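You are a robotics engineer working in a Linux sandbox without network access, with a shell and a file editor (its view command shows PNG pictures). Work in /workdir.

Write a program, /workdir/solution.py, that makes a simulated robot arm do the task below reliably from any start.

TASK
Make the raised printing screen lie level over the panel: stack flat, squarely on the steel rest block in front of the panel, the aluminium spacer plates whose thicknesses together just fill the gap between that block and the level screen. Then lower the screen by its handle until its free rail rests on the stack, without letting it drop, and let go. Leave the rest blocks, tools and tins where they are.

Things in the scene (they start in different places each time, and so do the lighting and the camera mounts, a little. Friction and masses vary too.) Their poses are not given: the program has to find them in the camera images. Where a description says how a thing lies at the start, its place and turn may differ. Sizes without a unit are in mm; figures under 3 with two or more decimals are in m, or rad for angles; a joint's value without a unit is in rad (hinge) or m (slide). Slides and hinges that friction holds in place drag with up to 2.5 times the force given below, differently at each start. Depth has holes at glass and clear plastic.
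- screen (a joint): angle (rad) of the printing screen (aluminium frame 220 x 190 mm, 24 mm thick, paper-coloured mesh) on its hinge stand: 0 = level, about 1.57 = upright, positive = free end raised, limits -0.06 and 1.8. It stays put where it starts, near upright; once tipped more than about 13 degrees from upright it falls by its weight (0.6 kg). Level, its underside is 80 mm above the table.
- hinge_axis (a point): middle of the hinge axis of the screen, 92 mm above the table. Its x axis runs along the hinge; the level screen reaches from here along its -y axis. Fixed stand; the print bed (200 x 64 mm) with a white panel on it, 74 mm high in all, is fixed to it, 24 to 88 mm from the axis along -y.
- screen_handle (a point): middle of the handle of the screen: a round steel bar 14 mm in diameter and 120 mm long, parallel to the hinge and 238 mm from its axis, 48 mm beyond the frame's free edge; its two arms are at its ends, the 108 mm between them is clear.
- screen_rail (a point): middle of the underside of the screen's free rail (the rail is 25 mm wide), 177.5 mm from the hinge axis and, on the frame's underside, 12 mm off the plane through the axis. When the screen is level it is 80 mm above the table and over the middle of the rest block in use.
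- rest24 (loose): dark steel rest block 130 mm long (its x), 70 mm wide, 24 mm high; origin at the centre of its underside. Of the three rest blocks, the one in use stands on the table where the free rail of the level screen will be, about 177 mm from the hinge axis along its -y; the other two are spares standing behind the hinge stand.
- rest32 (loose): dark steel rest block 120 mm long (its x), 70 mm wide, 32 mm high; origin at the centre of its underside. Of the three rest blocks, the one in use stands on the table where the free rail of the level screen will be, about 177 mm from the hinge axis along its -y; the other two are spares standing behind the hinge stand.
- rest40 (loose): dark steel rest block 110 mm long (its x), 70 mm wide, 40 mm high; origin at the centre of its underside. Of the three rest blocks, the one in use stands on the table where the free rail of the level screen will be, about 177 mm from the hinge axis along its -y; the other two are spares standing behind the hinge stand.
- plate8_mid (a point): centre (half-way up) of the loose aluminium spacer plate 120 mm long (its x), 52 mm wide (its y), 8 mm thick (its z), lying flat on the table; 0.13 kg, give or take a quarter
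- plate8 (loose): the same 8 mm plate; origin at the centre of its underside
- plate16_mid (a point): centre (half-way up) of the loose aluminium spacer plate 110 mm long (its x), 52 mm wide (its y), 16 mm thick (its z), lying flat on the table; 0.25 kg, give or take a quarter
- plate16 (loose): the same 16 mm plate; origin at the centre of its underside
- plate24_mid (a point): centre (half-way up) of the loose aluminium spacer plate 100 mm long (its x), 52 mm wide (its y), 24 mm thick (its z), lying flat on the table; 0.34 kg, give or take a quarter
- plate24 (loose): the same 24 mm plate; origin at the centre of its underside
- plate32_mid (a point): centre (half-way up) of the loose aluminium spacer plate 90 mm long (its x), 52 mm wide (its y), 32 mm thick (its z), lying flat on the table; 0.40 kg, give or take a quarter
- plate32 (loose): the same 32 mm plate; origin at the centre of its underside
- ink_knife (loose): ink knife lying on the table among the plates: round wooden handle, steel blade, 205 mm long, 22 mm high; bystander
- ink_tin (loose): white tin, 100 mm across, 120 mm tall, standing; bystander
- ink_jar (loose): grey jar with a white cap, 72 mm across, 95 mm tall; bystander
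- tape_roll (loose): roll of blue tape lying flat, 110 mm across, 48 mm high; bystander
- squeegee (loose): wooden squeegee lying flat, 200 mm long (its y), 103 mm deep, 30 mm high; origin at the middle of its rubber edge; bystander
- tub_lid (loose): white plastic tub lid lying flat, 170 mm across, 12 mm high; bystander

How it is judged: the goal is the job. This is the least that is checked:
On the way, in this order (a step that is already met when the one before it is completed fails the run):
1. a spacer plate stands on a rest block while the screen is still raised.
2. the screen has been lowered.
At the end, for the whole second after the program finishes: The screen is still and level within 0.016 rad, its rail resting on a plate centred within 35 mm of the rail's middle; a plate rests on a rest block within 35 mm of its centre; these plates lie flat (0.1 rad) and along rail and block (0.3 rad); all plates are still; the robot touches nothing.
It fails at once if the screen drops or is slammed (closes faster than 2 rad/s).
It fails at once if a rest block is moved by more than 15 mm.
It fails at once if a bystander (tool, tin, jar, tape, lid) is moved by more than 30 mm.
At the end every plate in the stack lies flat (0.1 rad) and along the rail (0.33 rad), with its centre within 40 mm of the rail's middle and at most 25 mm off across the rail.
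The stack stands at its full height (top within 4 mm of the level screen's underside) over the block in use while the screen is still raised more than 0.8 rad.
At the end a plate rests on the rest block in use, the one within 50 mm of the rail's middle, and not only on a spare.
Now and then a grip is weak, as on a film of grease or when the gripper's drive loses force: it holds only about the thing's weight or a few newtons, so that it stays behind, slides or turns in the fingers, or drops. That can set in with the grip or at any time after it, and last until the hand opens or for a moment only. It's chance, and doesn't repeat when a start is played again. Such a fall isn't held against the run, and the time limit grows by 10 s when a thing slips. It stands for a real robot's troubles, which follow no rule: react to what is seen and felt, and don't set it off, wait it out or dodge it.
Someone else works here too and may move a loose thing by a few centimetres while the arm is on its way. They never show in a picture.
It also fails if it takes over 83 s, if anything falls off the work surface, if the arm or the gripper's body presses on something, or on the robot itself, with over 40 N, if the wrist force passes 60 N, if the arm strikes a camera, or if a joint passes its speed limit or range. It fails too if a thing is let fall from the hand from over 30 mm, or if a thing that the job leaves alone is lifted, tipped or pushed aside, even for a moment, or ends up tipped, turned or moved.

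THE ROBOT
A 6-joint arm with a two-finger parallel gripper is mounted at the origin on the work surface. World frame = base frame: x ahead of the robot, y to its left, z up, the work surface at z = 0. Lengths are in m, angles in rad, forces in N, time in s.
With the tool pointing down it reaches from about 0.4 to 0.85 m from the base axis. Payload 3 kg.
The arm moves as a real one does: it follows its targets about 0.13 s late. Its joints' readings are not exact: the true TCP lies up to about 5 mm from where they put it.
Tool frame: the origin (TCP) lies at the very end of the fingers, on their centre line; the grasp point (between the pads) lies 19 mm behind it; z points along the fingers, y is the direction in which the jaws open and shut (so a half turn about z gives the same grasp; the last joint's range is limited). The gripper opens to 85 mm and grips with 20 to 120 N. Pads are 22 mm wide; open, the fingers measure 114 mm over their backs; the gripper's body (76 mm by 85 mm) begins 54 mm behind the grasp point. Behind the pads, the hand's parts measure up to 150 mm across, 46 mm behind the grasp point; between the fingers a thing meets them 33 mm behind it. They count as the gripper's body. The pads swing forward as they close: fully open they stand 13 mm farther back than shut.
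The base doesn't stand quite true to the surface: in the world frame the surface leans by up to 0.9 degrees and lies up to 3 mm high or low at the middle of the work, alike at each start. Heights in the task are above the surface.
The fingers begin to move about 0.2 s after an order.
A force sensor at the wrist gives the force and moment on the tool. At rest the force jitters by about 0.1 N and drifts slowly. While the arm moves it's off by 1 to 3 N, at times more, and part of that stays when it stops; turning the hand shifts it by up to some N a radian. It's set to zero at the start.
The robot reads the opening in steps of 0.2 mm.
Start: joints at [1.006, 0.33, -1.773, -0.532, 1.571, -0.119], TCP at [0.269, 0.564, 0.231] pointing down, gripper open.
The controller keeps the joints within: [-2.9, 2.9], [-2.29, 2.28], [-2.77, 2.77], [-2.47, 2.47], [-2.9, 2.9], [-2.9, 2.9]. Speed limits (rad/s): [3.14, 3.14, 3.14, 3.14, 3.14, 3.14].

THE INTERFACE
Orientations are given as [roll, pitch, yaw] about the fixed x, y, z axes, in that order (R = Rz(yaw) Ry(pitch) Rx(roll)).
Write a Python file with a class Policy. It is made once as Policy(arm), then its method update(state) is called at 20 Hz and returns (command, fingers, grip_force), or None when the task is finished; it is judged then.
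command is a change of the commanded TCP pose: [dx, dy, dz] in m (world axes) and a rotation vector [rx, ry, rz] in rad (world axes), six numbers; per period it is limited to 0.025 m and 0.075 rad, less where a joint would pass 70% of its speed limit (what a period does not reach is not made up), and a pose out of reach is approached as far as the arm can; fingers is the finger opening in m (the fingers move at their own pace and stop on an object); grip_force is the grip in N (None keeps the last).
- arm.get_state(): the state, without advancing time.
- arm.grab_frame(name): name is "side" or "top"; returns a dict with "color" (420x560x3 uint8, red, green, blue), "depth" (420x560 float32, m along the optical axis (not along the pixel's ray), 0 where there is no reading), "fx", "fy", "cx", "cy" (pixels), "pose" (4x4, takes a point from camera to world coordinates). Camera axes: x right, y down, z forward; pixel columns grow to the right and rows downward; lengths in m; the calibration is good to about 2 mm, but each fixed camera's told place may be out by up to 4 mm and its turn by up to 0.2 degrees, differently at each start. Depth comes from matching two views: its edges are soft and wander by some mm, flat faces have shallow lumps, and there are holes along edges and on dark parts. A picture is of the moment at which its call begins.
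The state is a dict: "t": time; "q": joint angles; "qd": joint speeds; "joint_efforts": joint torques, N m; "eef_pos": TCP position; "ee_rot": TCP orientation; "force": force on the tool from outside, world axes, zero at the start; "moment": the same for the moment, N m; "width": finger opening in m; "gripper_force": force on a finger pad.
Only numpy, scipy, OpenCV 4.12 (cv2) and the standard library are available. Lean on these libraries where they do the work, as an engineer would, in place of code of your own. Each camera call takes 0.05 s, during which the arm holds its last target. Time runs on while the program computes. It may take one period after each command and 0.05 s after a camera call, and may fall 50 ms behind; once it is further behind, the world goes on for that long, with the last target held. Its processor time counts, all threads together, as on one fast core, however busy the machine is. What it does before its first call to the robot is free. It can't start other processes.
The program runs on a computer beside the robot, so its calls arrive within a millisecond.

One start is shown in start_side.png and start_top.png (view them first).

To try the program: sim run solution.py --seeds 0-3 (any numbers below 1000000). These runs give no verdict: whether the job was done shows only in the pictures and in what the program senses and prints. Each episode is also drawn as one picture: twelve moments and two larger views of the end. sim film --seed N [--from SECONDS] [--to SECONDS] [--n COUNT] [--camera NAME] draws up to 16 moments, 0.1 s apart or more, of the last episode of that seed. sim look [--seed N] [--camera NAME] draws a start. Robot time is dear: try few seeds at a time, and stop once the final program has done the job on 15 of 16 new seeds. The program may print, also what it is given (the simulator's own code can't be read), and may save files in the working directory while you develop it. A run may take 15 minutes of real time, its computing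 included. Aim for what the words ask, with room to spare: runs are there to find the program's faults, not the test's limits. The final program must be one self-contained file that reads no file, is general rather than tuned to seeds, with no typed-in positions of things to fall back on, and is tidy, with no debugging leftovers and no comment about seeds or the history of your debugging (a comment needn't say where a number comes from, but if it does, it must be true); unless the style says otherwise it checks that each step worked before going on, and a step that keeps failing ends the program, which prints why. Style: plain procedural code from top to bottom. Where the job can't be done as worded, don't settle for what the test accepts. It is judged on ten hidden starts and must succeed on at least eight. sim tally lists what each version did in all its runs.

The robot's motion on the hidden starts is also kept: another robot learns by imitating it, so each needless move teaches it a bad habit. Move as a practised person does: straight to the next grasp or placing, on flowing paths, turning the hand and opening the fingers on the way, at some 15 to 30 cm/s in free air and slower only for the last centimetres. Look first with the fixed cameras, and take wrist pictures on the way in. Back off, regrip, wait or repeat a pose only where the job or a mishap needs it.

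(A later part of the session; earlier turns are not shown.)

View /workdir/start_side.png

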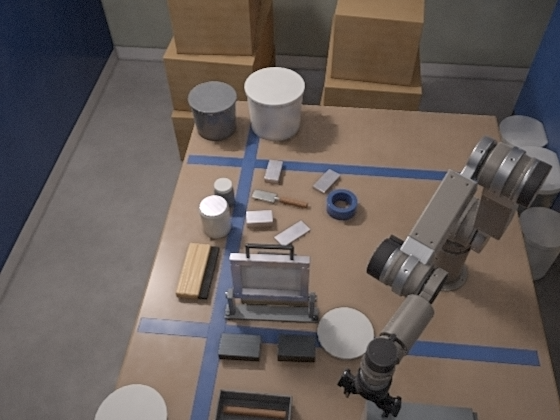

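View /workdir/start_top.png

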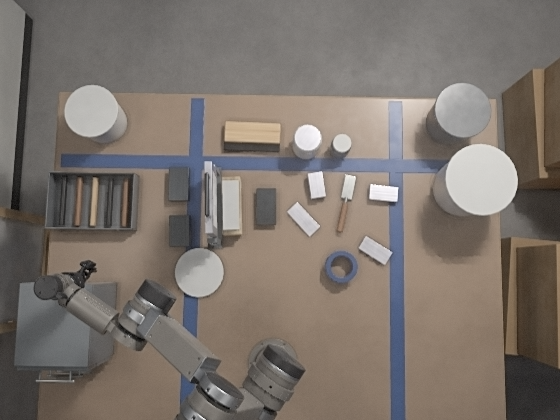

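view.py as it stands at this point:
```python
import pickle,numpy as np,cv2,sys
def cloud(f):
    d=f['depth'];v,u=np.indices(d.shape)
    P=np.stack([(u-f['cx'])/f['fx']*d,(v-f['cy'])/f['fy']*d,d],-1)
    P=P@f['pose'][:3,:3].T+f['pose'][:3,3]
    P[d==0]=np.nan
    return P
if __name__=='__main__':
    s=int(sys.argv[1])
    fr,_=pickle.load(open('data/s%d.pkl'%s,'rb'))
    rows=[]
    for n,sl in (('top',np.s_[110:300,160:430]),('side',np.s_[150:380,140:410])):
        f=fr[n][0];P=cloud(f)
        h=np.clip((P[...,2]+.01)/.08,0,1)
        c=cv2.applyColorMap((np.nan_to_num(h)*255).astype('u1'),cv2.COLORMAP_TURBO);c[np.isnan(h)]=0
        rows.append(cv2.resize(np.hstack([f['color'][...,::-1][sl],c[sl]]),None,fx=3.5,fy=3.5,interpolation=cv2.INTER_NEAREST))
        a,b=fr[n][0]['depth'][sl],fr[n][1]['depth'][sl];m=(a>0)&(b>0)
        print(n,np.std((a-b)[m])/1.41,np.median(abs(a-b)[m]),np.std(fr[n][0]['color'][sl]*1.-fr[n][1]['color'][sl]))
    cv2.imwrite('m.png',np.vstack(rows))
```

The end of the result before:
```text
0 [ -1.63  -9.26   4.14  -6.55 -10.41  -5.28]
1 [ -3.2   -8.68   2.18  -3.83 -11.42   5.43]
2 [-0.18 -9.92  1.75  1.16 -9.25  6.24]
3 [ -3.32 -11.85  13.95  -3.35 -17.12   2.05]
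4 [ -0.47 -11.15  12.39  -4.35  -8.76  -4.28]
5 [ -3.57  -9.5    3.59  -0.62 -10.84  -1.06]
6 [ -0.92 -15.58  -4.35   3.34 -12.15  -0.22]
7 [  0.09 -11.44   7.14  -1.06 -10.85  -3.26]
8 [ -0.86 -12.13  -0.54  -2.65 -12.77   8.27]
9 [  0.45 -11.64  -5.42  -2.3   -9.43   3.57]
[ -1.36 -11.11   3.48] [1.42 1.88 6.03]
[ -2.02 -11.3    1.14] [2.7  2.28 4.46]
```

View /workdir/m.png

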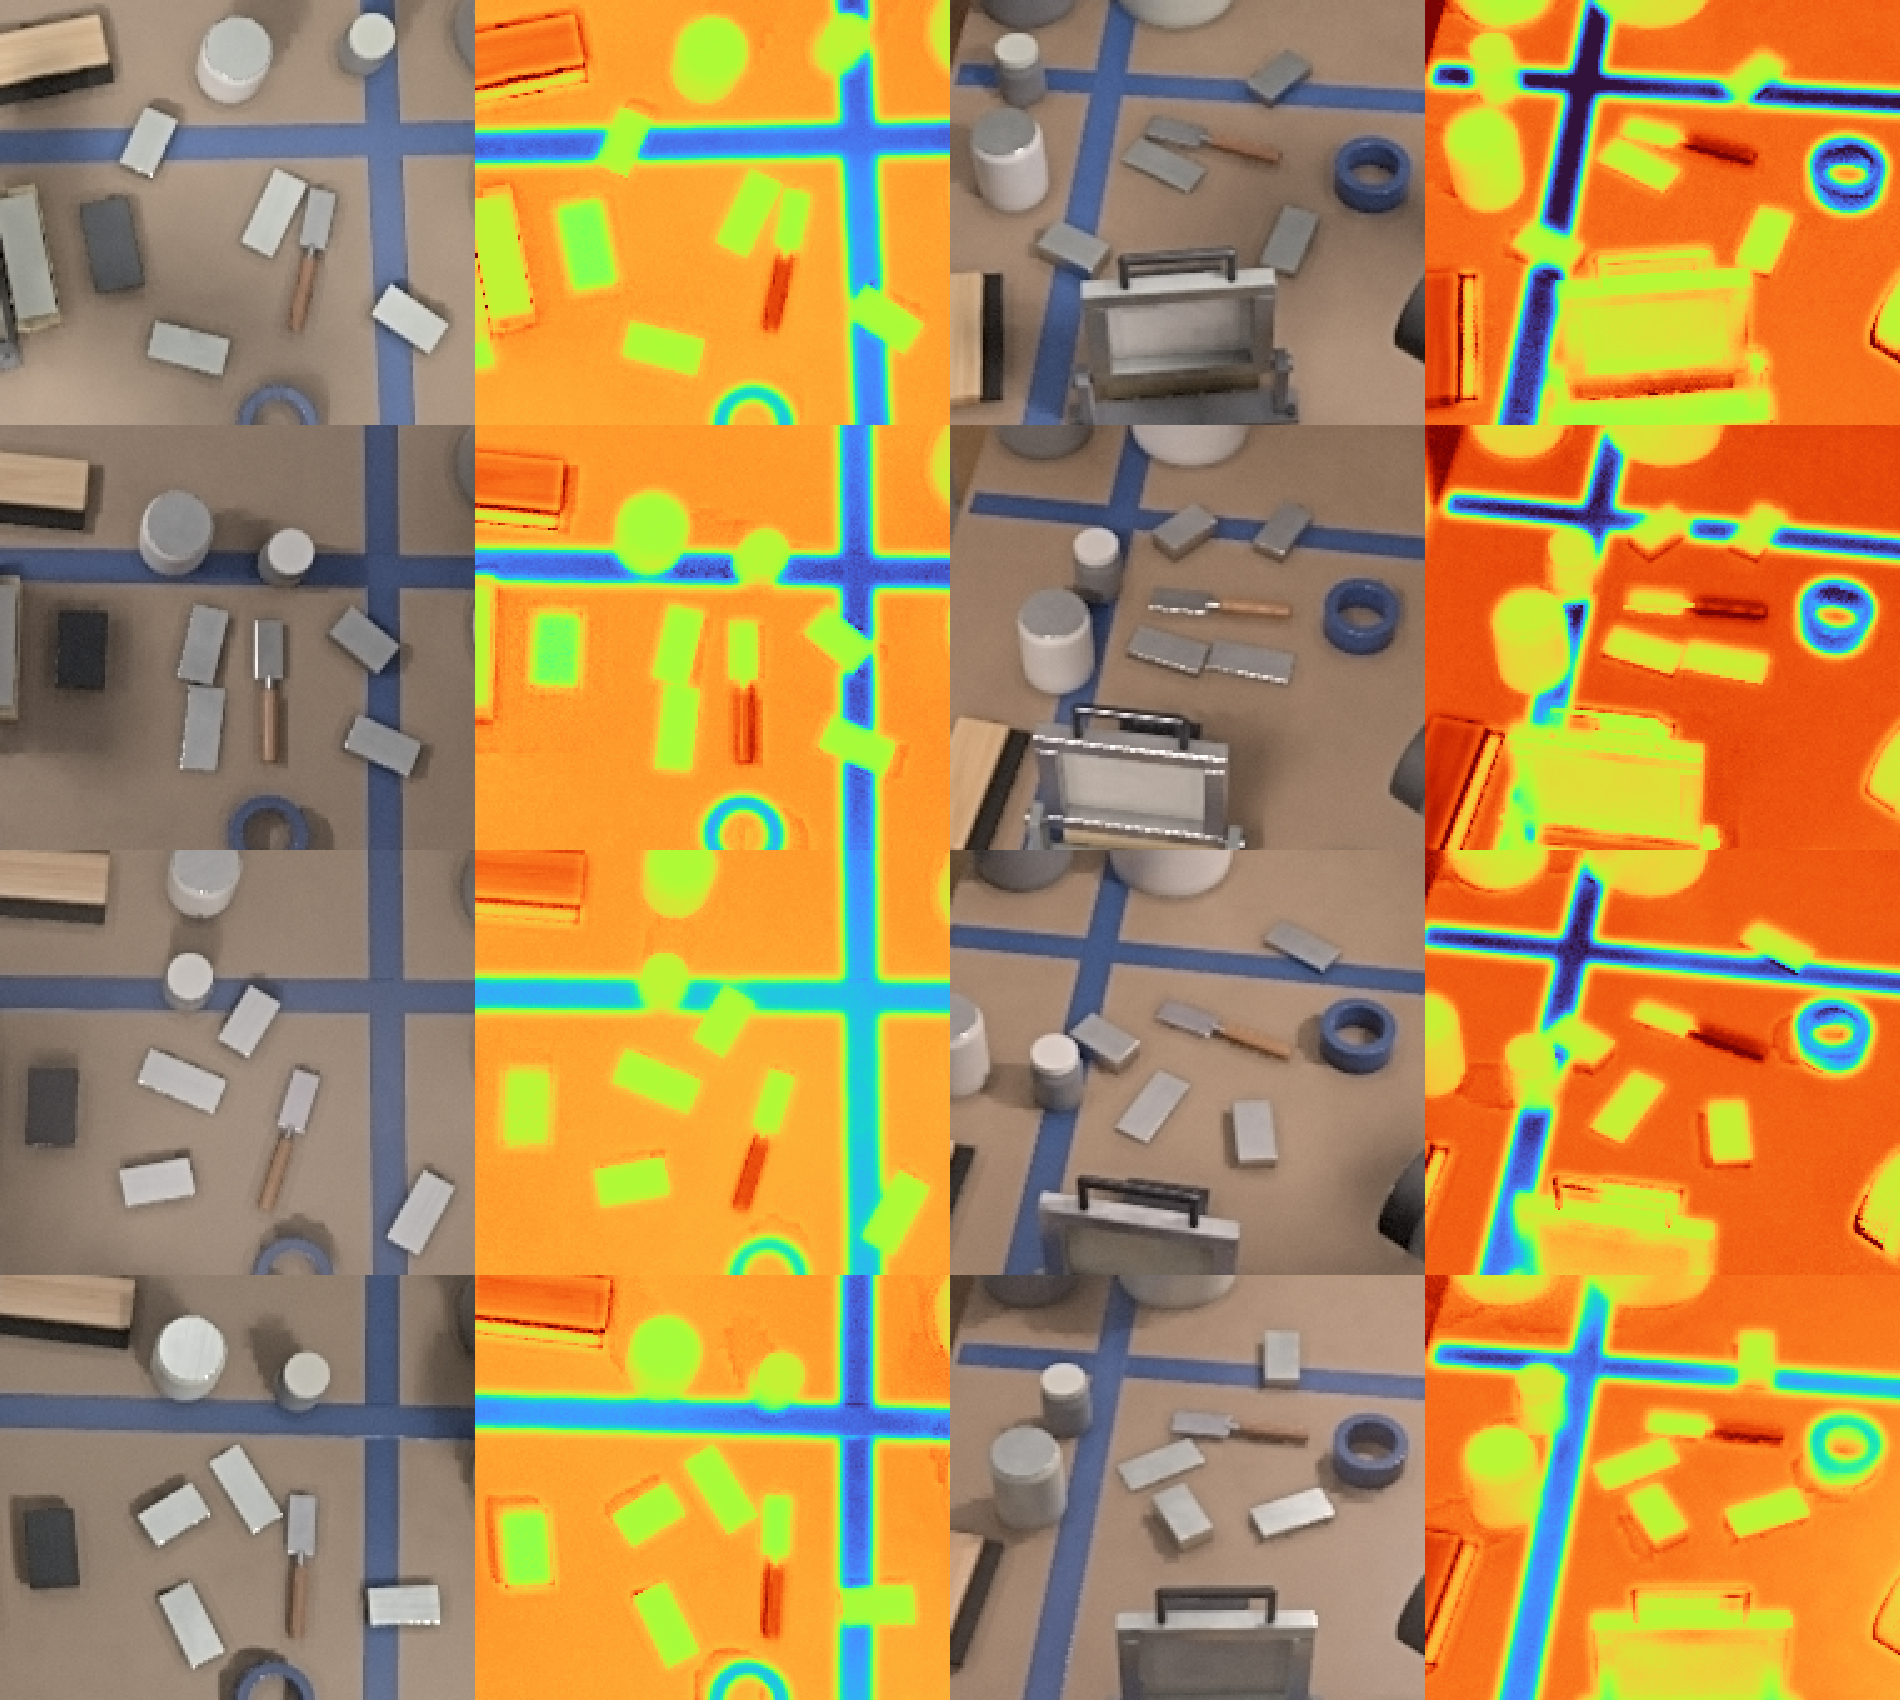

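```bash
cd /workdir; cat > per.py <<'E'
import itertools
import cv2
import numpy as np
from scipy.optimize import linear_sum_assignment

PLATE_LENGTH = {8: 0.120, 16: 0.110, 24: 0.100, 32: 0.090}
PLATE_WIDTH = 0.052
BLOCK_LENGTH = {24: 0.130, 32: 0.120, 40: 0.110}
BLOCK_WIDTH = 0.070
AXIS_HEIGHT = 0.092
HANDLE_RADIUS = 0.238
RAIL_RADIUS = 0.1775
WORK_MIDDLE = np.array([0.55, 0.0])
CELL = 0.003

def points_of(frame):
    depth = frame["depth"]
    v, u = np.indices(depth.shape, dtype=np.float32)
    rays = np.dstack([(u - frame["cx"]) / frame["fx"], (v - frame["cy"]) / frame["fy"], np.ones_like(u)])
    return cv2.transform((rays * depth[..., None]).astype(np.float32), frame["pose"][:3])

def plane_z(plane, p):
    return (p[..., 0] - WORK_MIDDLE[0]) * plane[0] + (p[..., 1] - WORK_MIDDLE[1]) * plane[1] + plane[2]

def fit_table(frame):
    p = points_of(frame)[::3, ::3].reshape(-1, 3)
    p = p[(abs(p[:, 2]) < 0.03) & (abs(p[:, 0] - 0.45) < 0.45) & (abs(p[:, 1]) < 0.7)]
    rows = np.c_[p[:, :2] - WORK_MIDDLE, np.ones(len(p))]
    keep = np.ones(len(p), bool)
    for _ in range(4):
        plane = np.linalg.lstsq(rows[keep], p[keep, 2], rcond=None)[0]
        keep = abs(p[:, 2] - rows @ plane) < 0.012
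    return plane

def make_view(frame, seen, table):
    colour = frame["color"].astype(np.float32)
    light = colour.mean(axis=2) + 4
    warmth = (colour[..., 0] - colour[..., 2]) / light
    points = points_of(frame)
    valid = (frame["depth"] > 0).astype(np.float32)
    height = ((points[..., 2] - plane_z(seen, points)) * valid).astype(np.float32)
    weight = cv2.GaussianBlur(valid, (0, 0), 1.2)
    height = cv2.GaussianBlur(height, (0, 0), 1.2) / (weight + 1e-6)
    bare = np.median(warmth[::3,::3][(abs(height[::3,::3]) < 0.01)&(valid[::3,::3]>0)])
    both = np.dstack([np.log(light), warmth])
    both = cv2.GaussianBlur(both, (0, 0), 0.6)
    slopes = np.dstack([cv2.Sobel(both, cv2.CV_32F, 1, 0, scale=1 / 8), cv2.Sobel(both, cv2.CV_32F, 0, 1, scale=1 / 8)])
    lens = np.array([[frame["fx"], 0, frame["cx"]], [0, frame["fy"], frame["cy"]], [0, 0, 1]])
    lean = np.eye(4)
    lean[2] = table[0], table[1], 1, plane_z(table, np.zeros(2))
    return {"matrix": lens @ np.linalg.inv(frame["pose"])[:3] @ lean, "light": light, "warmth": warmth, "bare": bare,
            "height": height, "weight": weight, "slopes": slopes, "points": points, "color": frame["color"], "eye": frame["pose"][:3, 3]}

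def project(view, p):
    q = p @ view["matrix"][:, :3].T + view["matrix"][:, 3]
    return (q[..., :2] / q[..., 2:]).astype(np.float32)

def sample(image, uv):
    flat = np.ascontiguousarray(uv.reshape(uv.shape[0], -1, 2))
    return cv2.remap(image, flat, None, cv2.INTER_LINEAR).reshape(uv.shape[:-1] + image.shape[2:])

def overhead(view, image, centre, yaw, half, height):
    n = int(half / CELL)
    c, s = np.cos(yaw) * CELL, np.sin(yaw) * CELL
    grid = np.array([[c, -s, centre[0] - n * (c - s)], [s, c, centre[1] - n * (s + c)], [0, 0, height], [0, 0, 1]])
    return cv2.warpPerspective(image, view["matrix"] @ grid, (2 * n + 1, 2 * n + 1), flags=cv2.INTER_LINEAR | cv2.WARP_INVERSE_MAP), grid

def find_patches(view, likeness, centre, half, size, height, count, yaws=np.arange(0, np.pi, np.pi / 18)):
    inner = tuple(int(s / CELL / 2) * 2 + 1 for s in size)
    outer = tuple(k + 8 for k in inner)
    share = np.prod(inner) / np.prod(outer)
    found = []
    for yaw in yaws:
        image, grid = overhead(view, likeness, centre, yaw, half, height)
        inside = cv2.blur(image, inner)
        around = (cv2.blur(image, outer) - share * inside) / (1 - share)
        score = inside - 0.6 * around
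        for v, u in np.argwhere((score == cv2.dilate(score, np.ones((9, 9)))) & (score > 0.35)):
            found.append((score[v, u], np.r_[(grid @ [u, v, 1])[:2], yaw]))
    best = []
    for score, pose in sorted(found, key=lambda f: -f[0]):
        if len(best) < count and all(np.hypot(*(pose - other)[:2]) > 0.05 for _,other in best):
            best.append((score,pose))
    return best

def placed(poses, local):
    c, s = np.cos(poses[:, 2])[:, None], np.sin(poses[:, 2])[:, None]
    x, y, z = local[..., 0], local[..., 1], local[..., 2]
    return np.stack([poses[:, :1] + c * x - s * y, poses[:, 1:2] + s * x + c * y, z + 0 * c], axis=-1)

def along(view, starts, ends, n=12):
    a, b = project(view, starts), project(view, ends)
    uv = a[:, :, None] + (b - a)[:, :, None] * np.linspace(0.1, 0.9, n, dtype=np.float32)[:, None]
    d = (b - a) / np.linalg.norm(b - a, axis=-1, keepdims=True)
    return uv, np.stack([d[..., 1], -d[..., 0]], axis=-1)[:, :, None]

def edge_strength(view, starts, ends):
    uv, normal = along(view, starts, ends)
    g = sample(view["slopes"], uv)
    across = g[..., :2] * normal[..., :1] + g[..., 2:] * normal[..., 1:]
    return np.sqrt(np.hypot(across[..., 0], 2 * across[..., 1])).mean(axis=2)

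def climb(score, start, steps, rounds=14):
    moves = np.array(list(itertools.product((0, -1, 1), repeat=len(start))))
    best, steps = np.array(start, float), np.array(steps, float)
    for _ in range(rounds):
        scores = score(best + moves * steps)
        k = scores.argmax()
        best = best + moves[k] * steps
        steps *= 0.5 if k == 0 else 0.9
    return best, scores[k]

CORNERS = np.array([[1, 1], [-1, 1], [-1, -1], [1, -1]]) / 2
def outline(poses, length, width, height):
    n = len(poses)
    local = np.empty((n, 4, 3))
    local[..., 0] = CORNERS[:, 0] * np.reshape(length, (-1, 1))
    local[..., 1] = CORNERS[:, 1] * np.reshape(width, (-1, 1))
    local[..., 2] = np.reshape(height, (-1, 1))
    corners = placed(poses, local)
    return corners, np.roll(corners, -1, axis=1)

def greyness(view):
    return np.clip(1.6 - abs(view["warmth"] - (view["bare"]-0.31)) / 0.11, 0, 1).astype(np.float32)
E
cat > t1.py <<'E'
from per import *
import pickle,time
np.set_printoptions(precision=1,suppress=True,linewidth=200)
for s in range(10):
    fr,_=pickle.load(open('data/s%d.pkl'%s,'rb'))
    t=time.time()
    seen={n:fit_table(fr[n][0]) for n in fr}
    table=np.r_[np.mean(list(seen.values()),0)[:2],0.002]
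    V={n:make_view(fr[n][0],seen[n],table) for n in fr}
    top=V['top'];t1=time.time()
    like=greyness(top)*(top['height']<.05)*(top['weight']>.5)
    c=find_patches(top,like,(.58,-.28),.4,(.1,.052),.02,7);t2=time.time()
    print(s,top['bare'],V['side']['bare'],t1-t,t2-t1)
    for sc,p in c:
        out=[]
        for n in ('top','side'):
            v=V[n]
            f=lambda q:edge_strength(v,*outline(q,q[:,3],q[:,4],.104-.8*q[:,3])).mean(1)
            r=max((climb(f,np.r_[p,L,.052],[.003,.003,.04,.004,.002]) for L in (.095,.115)),key=lambda r:r[1])
            if n=='top':p=r[0][:3]
            uv=project(v,outline(r[0][None],r[0][3]*.5,.025,.104-.8*r[0][3])[0])
            out+=[r[0]*1000,round(float(r[1]),2),'h%.0f w%.2f l%.0f'%(sample(v['height'],uv).mean()*1000,sample(v['warmth'],uv).mean(),sample(v['light'],uv).mean())]
        print('  %.2f'%sc,*out)
E
python3 t1.py
```

```text
0 0.25490198 0.36448598 0.05634593963623047 0.028586387634277344
  0.79 [ 523.7  -17.  2919.6  123.7   67.4] 0.37 h29 w-0.01 l85 [ 522.7  -28.  2916.    97.7   47.4] 0.29 h267 w0.16 l125
  0.76 [ 612.4  267.2 2235.6  112.5   48.8] 0.34 h14 w-0.20 l98 [ 612.9  268.5 2177.8  123.7   55.2] 0.34 h22 w-0.25 l93
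  0.64 [ 613.5 -363.7 2263.   100.8   51.4] 0.56 h22 w0.04 l209 [ 606.  -361.3 2267.   104.1   53.8] 0.5 h21 w0.08 l156
  0.64 [ 457.5 -366.4 2415.2  110.3   51. ] 0.55 h15 w0.03 l223 [ 451.1 -364.4 2424.   111.6   52.8] 0.5 h14 w0.08 l153
  0.58 [ 426.9 -151.8 3036.1  119.2   50.5] 0.49 h8 w0.04 l205 [ 419.3 -147.7 3038.2  118.1   51.5] 0.46 h12 w0.09 l160
  0.57 [ 565.9 -126.1  -12.6   91.9   52.7] 0.53 h23 w0.04 l208 [ 557.4 -124.  -108.1   89.7   48.3] 0.46 h41 w0.08 l167
  0.54 [727.7 269.2 729.9 138.4  45.1] 0.34 h18 w-0.28 l106 [724.6 252.5 962.4  86.2  36.6] 0.34 h5 w0.24 l114
1 0.25531915 0.33924612 0.05048227310180664 0.02624797821044922
  0.78 [ 432.4 -439.   946.3   98.4   52.1] 0.55 h18 w0.02 l206 [ 435.4 -441.2  897.5   96.1   53.9] 0.43 h21 w0.04 l128
  0.73 [ 398.3 -125.3 1288.7  108.4   51.4] 0.49 h16 w0.02 l171 [ 400.  -133.7 1325.8  113.2   51.1] 0.43 h16 w0.04 l127
  0.72 [ 694.8  -75.3 2690.9   90.8   51.3] 0.54 h27 w0.02 l194 [ 695.7  -83.4 2687.    90.7   52.8] 0.46 h30 w0.03 l151
  0.72 [548.7 -18.9 141.5 133.7  66.9] 0.36 h24 w-0.05 l93 [554.5 -37.5 184.  117.3  48. ] 0.4 h260 w0.11 l141
  0.69 [ 590.6 -254.5 2677.1  118.8   51.4] 0.48 h4 w0.02 l201 [ 591.9 -261.7 2648.6  117.4   50.1] 0.41 h6 w0.05 l141
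  0.51 [ 576.  -312.1 2912.6   82.7   36.6] 0.44 h15 w0.03 l176 [ 576.7 -301.1 2879.5   83.7   36.6] 0.37 h4 w0.08 l127
  0.49 [ 432.2  274.7 2372.2   92.5   66.6] 0.29 h37 w-0.08 l83 [ 437.4  274.7 2501.7  110.7   50.5] 0.34 h24 w-0.26 l63
2 0.2633229 0.39344263 0.03249621391296387 0.027761220932006836
  0.84 [ 450.3 -423.  1149.2   99.8   52.3] 0.55 h18 w0.00 l144 [ 455.5 -414.7 1154.6  102.8   53.2] 0.44 h26 w0.08 l121
  0.81 [ 592.6 -166.4 2918.4  108.1   51.7] 0.49 h14 w0.01 l146 [ 594.9 -156.3 2914.4  107.6   53.3] 0.43 h9 w0.09 l130
  0.81 [581.    7.1   1.6 112.5  67.4] 0.44 h42 w-0.06 l48 [589.5   6.7  -6.4  96.2  53.4] 0.49 h248 w0.08 l87
  0.78 [ 600.8 -396.5  883.5   89.3   52.6] 0.56 h30 w0.01 l136 [ 604.8 -389.3  886.4   92.5   55.1] 0.44 h24 w0.08 l134
  0.78 [ 471.4 -166.4 3042.5  118.5   51.4] 0.47 h4 w0.01 l152 [ 474.9 -156.5 3024.2  116.8   52.5] 0.41 h10 w0.09 l136
  0.62 [ 528.9 -166.   113.9  120.    50.4] 0.25 h11 w0.01 l146 [ 525.  -150.7  252.4  105.2   51.6] 0.25 h6 w0.10 l132
  0.55 [ 306.   156.7 3145.4  126.2   40.6] 0.29 h7 w0.05 l187 [ 300.7  157.3 3005.4  123.6   36.6] 0.24 h14 w0.13 l192
3 0.25822785 0.34390244 0.030048847198486328 0.027642011642456055
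  0.80 [ 439.2 -136.7 2801.9   99.    51.8] 0.51 h25 w0.02 l180 [ 439.2 -134.3 2784.8  100.2   55.3] 0.48 h19 w0.04 l157
  0.78 [ 387.5 -392.  2854.    90.2   52.3] 0.58 h30 w0.02 l168 [ 386.5 -390.2 2864.    91.7   56.9] 0.52 h29 w0.05 l133
  0.74 [ 616.  -368.7 2877.2  110.8   51.4] 0.5 h15 w0.02 l167 [ 615.8 -371.6 2887.2  112.7   57.9] 0.54 h16 w0.04 l151
  0.74 [521.1  -4.   35.4 134.   67.4] 0.39 h24 w-0.03 l79 [527.3  -7.9  48.4 112.   52.5] 0.4 h249 w0.03 l121
  0.72 [ 619.3 -147.4 1497.3  118.7   50.3] 0.43 h7 w0.02 l174 [ 619.1 -148.  1480.7  121.4   49.9] 0.44 h3 w0.04 l162
  0.45 [ 981.1 -265.4 1633.3  125.    53. ] 0.14 h-748 w0.06 l112 [ 968.3 -265.5 1616.3   96.9   46.9] 0.17 h-748 w0.10 l99
  0.44 [ 980.7  -40.8 1511.5  125.1   51.8] 0.14 h-747 w0.06 l116 [ 974.2  -45.2 1606.6   99.8   56.7] 0.16 h-742 w0.09 l106
4 0.26470587 0.33658534 0.03272199630737305 0.024355411529541016
  0.78 [ 545.8   28.  2967.5  131.3   67.4] 0.39 h16 w-0.01 l94 [ 532.6   34.6 2964.8  108.5   66.1] 0.38 h188 w0.08 l141
  0.72 [ 480.  -100.3 1541.4  107.    51.9] 0.54 h17 w0.04 l221 [ 484.6  -93.6 1538.5  109.4   51.3] 0.45 h17 w0.08 l174
  0.71 [ 586.9 -146.5  919.9   99.4   51.4] 0.55 h23 w0.04 l223 [ 589.9 -137.7  948.9  100.1   54.1] 0.45 h21 w0.09 l172
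  0.70 [ 338.5 -414.3 2277.7  118.8   51.6] 0.49 h9 w0.03 l209 [ 343.8 -408.3 2280.5  120.5   52.3] 0.41 h8 w0.08 l156
  0.69 [ 601.1 -386.5 1452.4   89.3   52.5] 0.59 h29 w0.03 l225 [ 606.4 -376.1 1468.1   90.2   54.1] 0.41 h28 w0.08 l150
  0.54 [ 576.6 -252.7  153.9   84.2   36.6] 0.45 h8 w0.03 l188 [ 574.3 -235.8  127.6   97.5   36.6] 0.36 h10 w0.11 l140
  0.46 [ 341.5  221.5 1072.8   99.9   36.6] 0.3 h7 w0.08 l159 [ 340.   219.5 1104.8  125.2   36.6] 0.29 h12 w0.12 l162
5 0.24615385 0.35036495 0.027113914489746094 0.027310609817504883
  0.84 [431.2 -82.7 984.1  99.3  51.3] 0.51 h23 w-0.01 l169 [433.2 -80.1 996.  100.8  51.5] 0.47 h13 w0.03 l165
  0.80 [ 568.3   20.9 3046.7  123.5   67.4] 0.43 h29 w-0.03 l65 [ 557.7    4.3 3040.8  104.2   43.6] 0.47 h127 w0.07 l55
  0.79 [ 420.  -440.1 2976.6  109.7   51.2] 0.59 h16 w-0.01 l177 [ 424.  -434.4 2933.7  109.3   50.9] 0.47 h9 w0.02 l135
  0.78 [ 583.1 -108.6 2459.7  119.    50. ] 0.43 h7 w-0.01 l164 [ 585.1 -104.6 2466.7  117.7   49.5] 0.4 h7 w0.04 l142
  0.78 [ 582.  -392.4  933.7   89.7   52.7] 0.58 h29 w-0.01 l158 [ 585.8 -391.5  985.6   94.5   55.5] 0.43 h30 w0.03 l144
  0.53 [ 334.8  241.5 2855.8  127.4   48.4] 0.19 h9 w0.03 l165 [ 339.   244.7 3033.6  123.7   64.3] 0.2 h10 w0.06 l168
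  0.49 [ 578.6 -256.6   72.9   80.9   48.2] 0.37 h5 w0.03 l134 [ 575.6 -239.    97.5   94.1   41.1] 0.36 h6 w0.10 l122
6 0.25436407 0.36313516 0.028720617294311523 0.024146080017089844
  0.73 [ 389.2 -475.2 2642.2  110.8   50.2] 0.52 h18 w0.02 l187 [ 390.3 -468.1 2567.8  111.6   49.9] 0.45 h9 w0.07 l153
  0.72 [ 427.4 -102.4 1762.6   98.7   52.2] 0.5 h23 w0.02 l195 [ 429.8  -96.9 1745.4  102.2   52.8] 0.46 h23 w0.07 l178
  0.70 [ 657.2 -230.8 2612.7   90.6   51.5] 0.53 h28 w0.02 l186 [ 658.4 -228.5 2591.7   93.6   51.4] 0.49 h36 w0.07 l159
  0.69 [ 572.4 -137.1 1161.   118.9   51.3] 0.46 h7 w0.03 l189 [ 574.8 -131.6 1175.8  118.4   51.7] 0.43 h6 w0.07 l174
  0.58 [533.6  48.3 -34.1 109.2  67.4] 0.37 h41 w0.04 l74 [538.8  51.7 -49.9  99.2  52.6] 0.46 h265 w0.06 l119
  0.42 [ 542.8 -299.3 2838.8   83.1   36.6] 0.44 h11 w0.04 l181 [ 543.1 -276.9 2800.7   85.    38.6] 0.4 h7 w0.12 l148
7 0.25056434 0.32089552 0.02634406089782715 0.027459144592285156
  0.83 [ 415.8 -114.8 1737.8   99.    53. ] 0.5 h17 w0.00 l187 [ 417.4 -112.5 1750.6  101.7   52.1] 0.46 h18 w0.03 l169
  0.81 [ 578.1 -390.  2893.3   91.    52.4] 0.59 h29 w-0.00 l180 [ 581.3 -386.4 2898.5   91.3   55.3] 0.49 h24 w0.02 l151
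  0.80 [ 401.5 -403.5  790.7  111.1   51.3] 0.54 h12 w-0.00 l180 [ 403.9 -401.9  783.7  111.1   52. ] 0.46 h14 w0.03 l149
  0.80 [ 538.9   49.2 3052.4  108.5   67.4] 0.4 h42 w-0.04 l95 [ 538.4   33.7 3035.7  113.2   67.4] 0.39 h164 w-0.01 l72
  0.78 [574.6 -68.7 395.8 119.5  50.5] 0.49 h6 w0.00 l211 [576.2 -64.7 396.2 119.   50.5] 0.44 h8 w0.03 l167
  0.43 [ 593.8 -287.    43.7   81.6   36.6] 0.44 h7 w0.04 l158 [ 589.9 -273.6   33.5   94.7   36.6] 0.34 h3 w0.09 l129
  0.41 [ 968.1  105.5 1594.3   87.3   57.1] 0.15 h-739 w0.06 l140 [ 970.1  103.3 1621.1  101.3   46.4] 0.14 h-728 w0.09 l123
8 0.24496555 0.29126215 0.03020191192626953 0.027168989181518555
  0.86 [500.7  40.9 101.3 110.8  67.4] 0.44 h37 w-0.02 l69 [507.7  33.7 106.   92.8  47.7] 0.41 h238 w0.06 l135
  0.75 [ 432.6 -458.1 1597.8   99.9   53. ] 0.59 h20 w0.01 l198 [ 430.3 -466.9 1639.4  104.2   54.6] 0.44 h21 w0.05 l179
  0.75 [ 398.2 -157.9  477.5  109.7   51.4] 0.54 h15 w0.01 l195 [ 394.6 -163.1  482.6  111.2   53.3] 0.51 h17 w0.05 l212
  0.71 [ 594.9 -233.9  577.3  120.8   50.8] 0.5 h7 w0.01 l193 [ 591.6 -238.5  600.5  120.1   52.2] 0.44 h1 w0.06 l179
  0.69 [ 553.1 -129.2 2153.    89.8   53.7] 0.55 h28 w0.01 l194 [ 549.6 -134.  2136.    91.    52.8] 0.45 h26 w0.05 l183
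  0.61 [ 126.1 -420.2 3101.    76.1   51.3] 0.25 h0 w-0.13 l160 [ 135.1 -407.6 3409.5   89.5   45.9] 0.35 h-3 w-0.22 l128
  0.54 [ 541.  -309.3  -22.    82.7   36.6] 0.47 h13 w0.01 l170 [ 538.  -296.2  -67.6   84.5   39.2] 0.41 h14 w0.06 l162
9 0.26956522 0.36619717 0.02727484703063965 0.0240938663482666
  0.77 [602.2  26.4 133.  132.6  67.4] 0.45 h22 w-0.02 l62 [603.5  16.  152.6 124.9  45.1] 0.38 h266 w0.17 l141
  0.56 [ 592.3 -351.2  221.6   99.8   52.2] 0.51 h22 w0.06 l189 [ 588.7 -337.6  160.    97.3   61.7] 0.47 h17 w0.11 l153
  0.56 [ 594.3 -151.9  808.5  109.7   51.1] 0.48 h13 w0.06 l181 [ 589.5 -139.5  806.9  108.1   51.2] 0.46 h10 w0.11 l165
  0.54 [ 469.7 -343.3 3035.8  118.8   50.1] 0.49 h1 w0.06 l201 [ 467.5 -329.1 3027.5  117.6   50. ] 0.41 h1 w0.11 l159
  0.51 [ 579.2 -268.1  -40.    82.6   46.5] 0.37 h5 w0.05 l168 [ 570.4 -245.   -25.2   97.    44.3] 0.35 h10 w0.11 l142
  0.51 [ 449.5 -159.6  911.    89.3   51.8] 0.51 h32 w0.06 l188 [ 446.2 -148.3  926.2   90.1   51.9] 0.48 h28 w0.10 l182
```

```bash
cd /workdir; cat >> per.py <<'E'

def greyness(view):
    return np.clip(1.8 - abs(view["warmth"] / view["bare"] - 0.1) / 0.3, 0, 1).astype(np.float32)

def find_boxes(view, centre, half, lengths, width, count):
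    (h0, l0), (h1, l1) = min(lengths.items()), max(lengths.items())
    def height(length): return (h0 + (h1 - h0) * (length - l0) / (l1 - l0)) / 1000
    middle = (l0 + l1) / 2
    likeness = greyness(view) * ((abs(view["height"] - 0.02) < 0.04) & (view["weight"] > 0.3))
    def score(q): return edge_strength(view, *outline(q, q[:, 3], q[:, 4], height(q[:, 3]))).mean(axis=1)
    boxes = []
    for _, pose in find_patches(view, likeness, centre, half, (middle - 0.005, width), height(middle), count):
        fits = [climb(score, np.r_[pose, length, width], [0.003, 0.003, 0.04, 0.004, 0.002], 10) for length in (middle - 0.01, middle + 0.01)]
        boxes.append(max(fits, key=lambda f: f[1]))
    return boxes

def on_screen(poses, local):
    """local: along hinge, out from hinge, off plane"""
    c, s = np.cos(poses[:, 3:4]), np.sin(poses[:, 3:4])
    x, r, n = np.array(local, float).T
    return placed(poses, np.stack([x + 0 * c, -r * c + n * s, AXIS_HEIGHT + r * s + n * c], axis=-1))

END = [(0.11, 0.19, 0.012), (-0.11, 0.19, 0.012), (-0.11, 0.19, -0.012), (0.11, 0.19, -0.012)]
BED = np.array([(0.1, -0.024, 0.071), (0.1, -0.088, 0.071), (-0.1, -0.088, 0.071), (-0.1, -0.024, 0.071)])
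def bed_score(view, q):
    bed = placed(q, BED)
    return edge_strength(view, bed[:, :3], bed[:, 1:]).mean(axis=1)
def screen_score(view, q):
    end = on_screen(q, END)
    bar = on_screen(q, [(0.06, HANDLE_RADIUS, 0), (-0.06, HANDLE_RADIUS, 0)])
    uv, normal = along(view, bar[:, :1], bar[:, 1:], 16)
    tone = [np.log(sample(view["light"], uv + k * normal) + 1) for k in (-4, -1.5, 0, 1.5, 4)]
    dark = ((tone[0] + tone[4]) / 2 - sum(tone[1:4]) / 3).mean(axis=(1, 2))
    return edge_strength(view, end, np.roll(end, -1, axis=1)).mean(axis=1) + 0.25 * dark

def find_screen(top, side):
    likeness = ((abs(top["height"] - 0.074) < 0.018) & (top["weight"] > 0.5)).astype(np.float32)
    fits=[]
    for sc, bed in find_patches(top, likeness, WORK_MIDDLE, 0.4, (0.2, 0.064), 0.074, 1):
      for yaw in (bed[2], bed[2] - np.pi):
        start = np.r_[bed[:2] + 0.056 * np.array([-np.sin(yaw), np.cos(yaw)]), yaw]
        stand, s1 = climb(lambda q: bed_score(top, q), start, [0.004, 0.004, 0.04])
        def score(q): return 2*bed_score(top, q) + screen_score(top, q) + screen_score(side, q)
        tries = np.array([np.r_[stand, a] for a in np.arange(1.3, 1.81, 0.01)])
        fits.append(climb(score, tries[score(tries).argmax()], [0.003, 0.003, 0.02, 0.015])+(sc,start,stand))
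    return sorted(fits,key=lambda f:-f[1])
E
cat > t2.py <<'E'
from per import *
import pickle,time
np.set_printoptions(precision=1,suppress=True,linewidth=200)
ims=[]
for s in range(10):
    fr,_=pickle.load(open('data/s%d.pkl'%s,'rb'))
    seen={n:fit_table(fr[n][0]) for n in fr}
    table=np.r_[np.mean(list(seen.values()),0)[:2],0.002]
    V={n:make_view(fr[n][0],seen[n],table) for n in fr}
    top=V['top'];side=V['side'];t1=time.time()
    B=[b for b,_ in find_boxes(top,(.55,-.3),.35,PLATE_LENGTH,.052,7) if abs(b[4]-.052)<.004 and b[3]>.086]
    d=np.median([climb(lambda q:edge_strength(side,*outline(q,b[3],.052,.104-.8*b[3])).mean(1),b[:3],[.005,.005,.02])[0]-b[:3] for b in B],0)
    for v,k in((top,-.5),(side,.5)): v['matrix'][:,3]+=v['matrix'][:,:2]@d[:2]*k
    t2=time.time()
    F=find_screen(top,side);q=F[0][0];t3=time.time()
    rail=placed(q[None],np.array([[0,-RAIL_RADIUS,0]]))[0,0]
    b,sc=find_boxes(top,rail[:2],.12,BLOCK_LENGTH,.07,1)[0]
    c,sn=np.cos(q[2]),np.sin(q[2]);e=b[:2]-rail[:2]
    print(s,len(B),d*1000,q*1000,'%.2f %.2f %.2f'%(F[0][1],F[1][1],F[0][2]),(F[0][3]-q[:3])*1000,'block',np.array([c*e[0]+sn*e[1],-sn*e[0]+c*e[1],(b[2]-q[2]+1.57)%np.pi-1.57,b[3],b[4]])*1000,'%.2f %.2f'%(t2-t1,t3-t2))
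    for v in(top,side):
        c0=project(v,on_screen(q[None],[(0,.1,0)]))[0,0].astype(int)+([20,0] if v is top else [0,0])
        im=cv2.resize(v['color'][c0[1]-50:c0[1]+50,c0[0]-55:c0[0]+55,::-1],None,fx=4,fy=4,interpolation=cv2.INTER_CUBIC)
        for P in (on_screen(q[None],END),placed(q[None],BED),on_screen(q[None],[(.06,.238,0),(-.06,.238,0)]),outline(b[None],b[3],b[4],.128-.8*b[3])[0],on_screen(q[None],[(.14,0,0),(-.14,0,0)])):
            cv2.polylines(im,[((project(v,P)[0]-c0+[55,50]+.5)*4-.5).round().astype('i4')],True,(0,0,255))
        ims.append(im)
cv2.imwrite('m.png',np.vstack([np.hstack(ims[i:i+4]) for i in range(0,20,4)]))
E
python3 t2.py
```

View /workdir/m.png

```text
0 4 [-7.7  3.5 -4.2] [ 548.1  159.8 -200.2 1478.6] 1.93 1.21 0.73 [-4.2 -4.4 25.6] block [  4.4  -2.7 -12.6 122.4  72.4] 0.12 0.06
1 5 [  1.4  -4.4 -15.8] [ 517.5  158.2  170.2 1573.8] 1.82 1.41 0.76 [ -5.7 -10.6   4.4] block [  0.4  -4.6   3.6 126.4  63.9] 0.13 0.06
2 5 [3.6 9.6 0.8] [ 580.1  188.2    3.4 1596.1] 1.88 1.37 0.71 [-6.1 -0.2 -3.4] block [ -0.9   1.6   8.3 111.1  67.7] 0.13 0.06
3 4 [-0.4  2.3 -2.1] [ 530.1  181.    35.7 1653.4] 1.54 1.11 0.70 [  1.9  -5.  -35.7] block [-18.2  -6.  -10.8 132.6  67.8] 0.12 0.06
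4 5 [ 4.5  8.5 21.5] [ 574.8  213.7 -175.2 1571.6] 2.01 1.82 0.73 [-2.8 -2.4  0.6] block [  1.9  -4.2 -12.7 128.3  72.5] 0.13 0.06
5 5 [ 3.7  4.3 -6. ] [ 588.4  203.8  -93.2 1635. ] 2.07 1.36 0.69 [-11.4  -6.8  93.2] block [ -4.4  -5.5   5.8 121.4  71.5] 0.13 0.06
6 4 [  1.7   6.2 -26. ] [  527.7   112.5 -3187.9  1289.2] 1.48 1.48 0.65 [-7.7 -0.5 46.3] block [-83.7 -63.1  47.3 121.8  82.3] 0.12 0.06
7 4 [2.4 3.8 6.8] [ 557.8  227.9 -112.4 1612.8] 2.03 1.75 0.72 [  3.4  -8.6 -62.2] block [ -1.1  -3.1  27.4 106.4  71.5] 0.12 0.06
8 4 [-3.6 -4.1  9.4] [ 471.9  220.3  115.8 1532.3] 1.95 1.30 0.72 [-5.1 -7.5 58.7] block [  4.8  -3.9 -15.4 110.4  71.1] 0.12 0.06
9 5 [-3.  12.2  0.8] [ 575.2  203.6  101.5 1541.1] 2.02 1.46 0.69 [-15.1  -1.7  73. ] block [  4.5   5.4  22.5 131.7  70. ] 0.13 0.06
```

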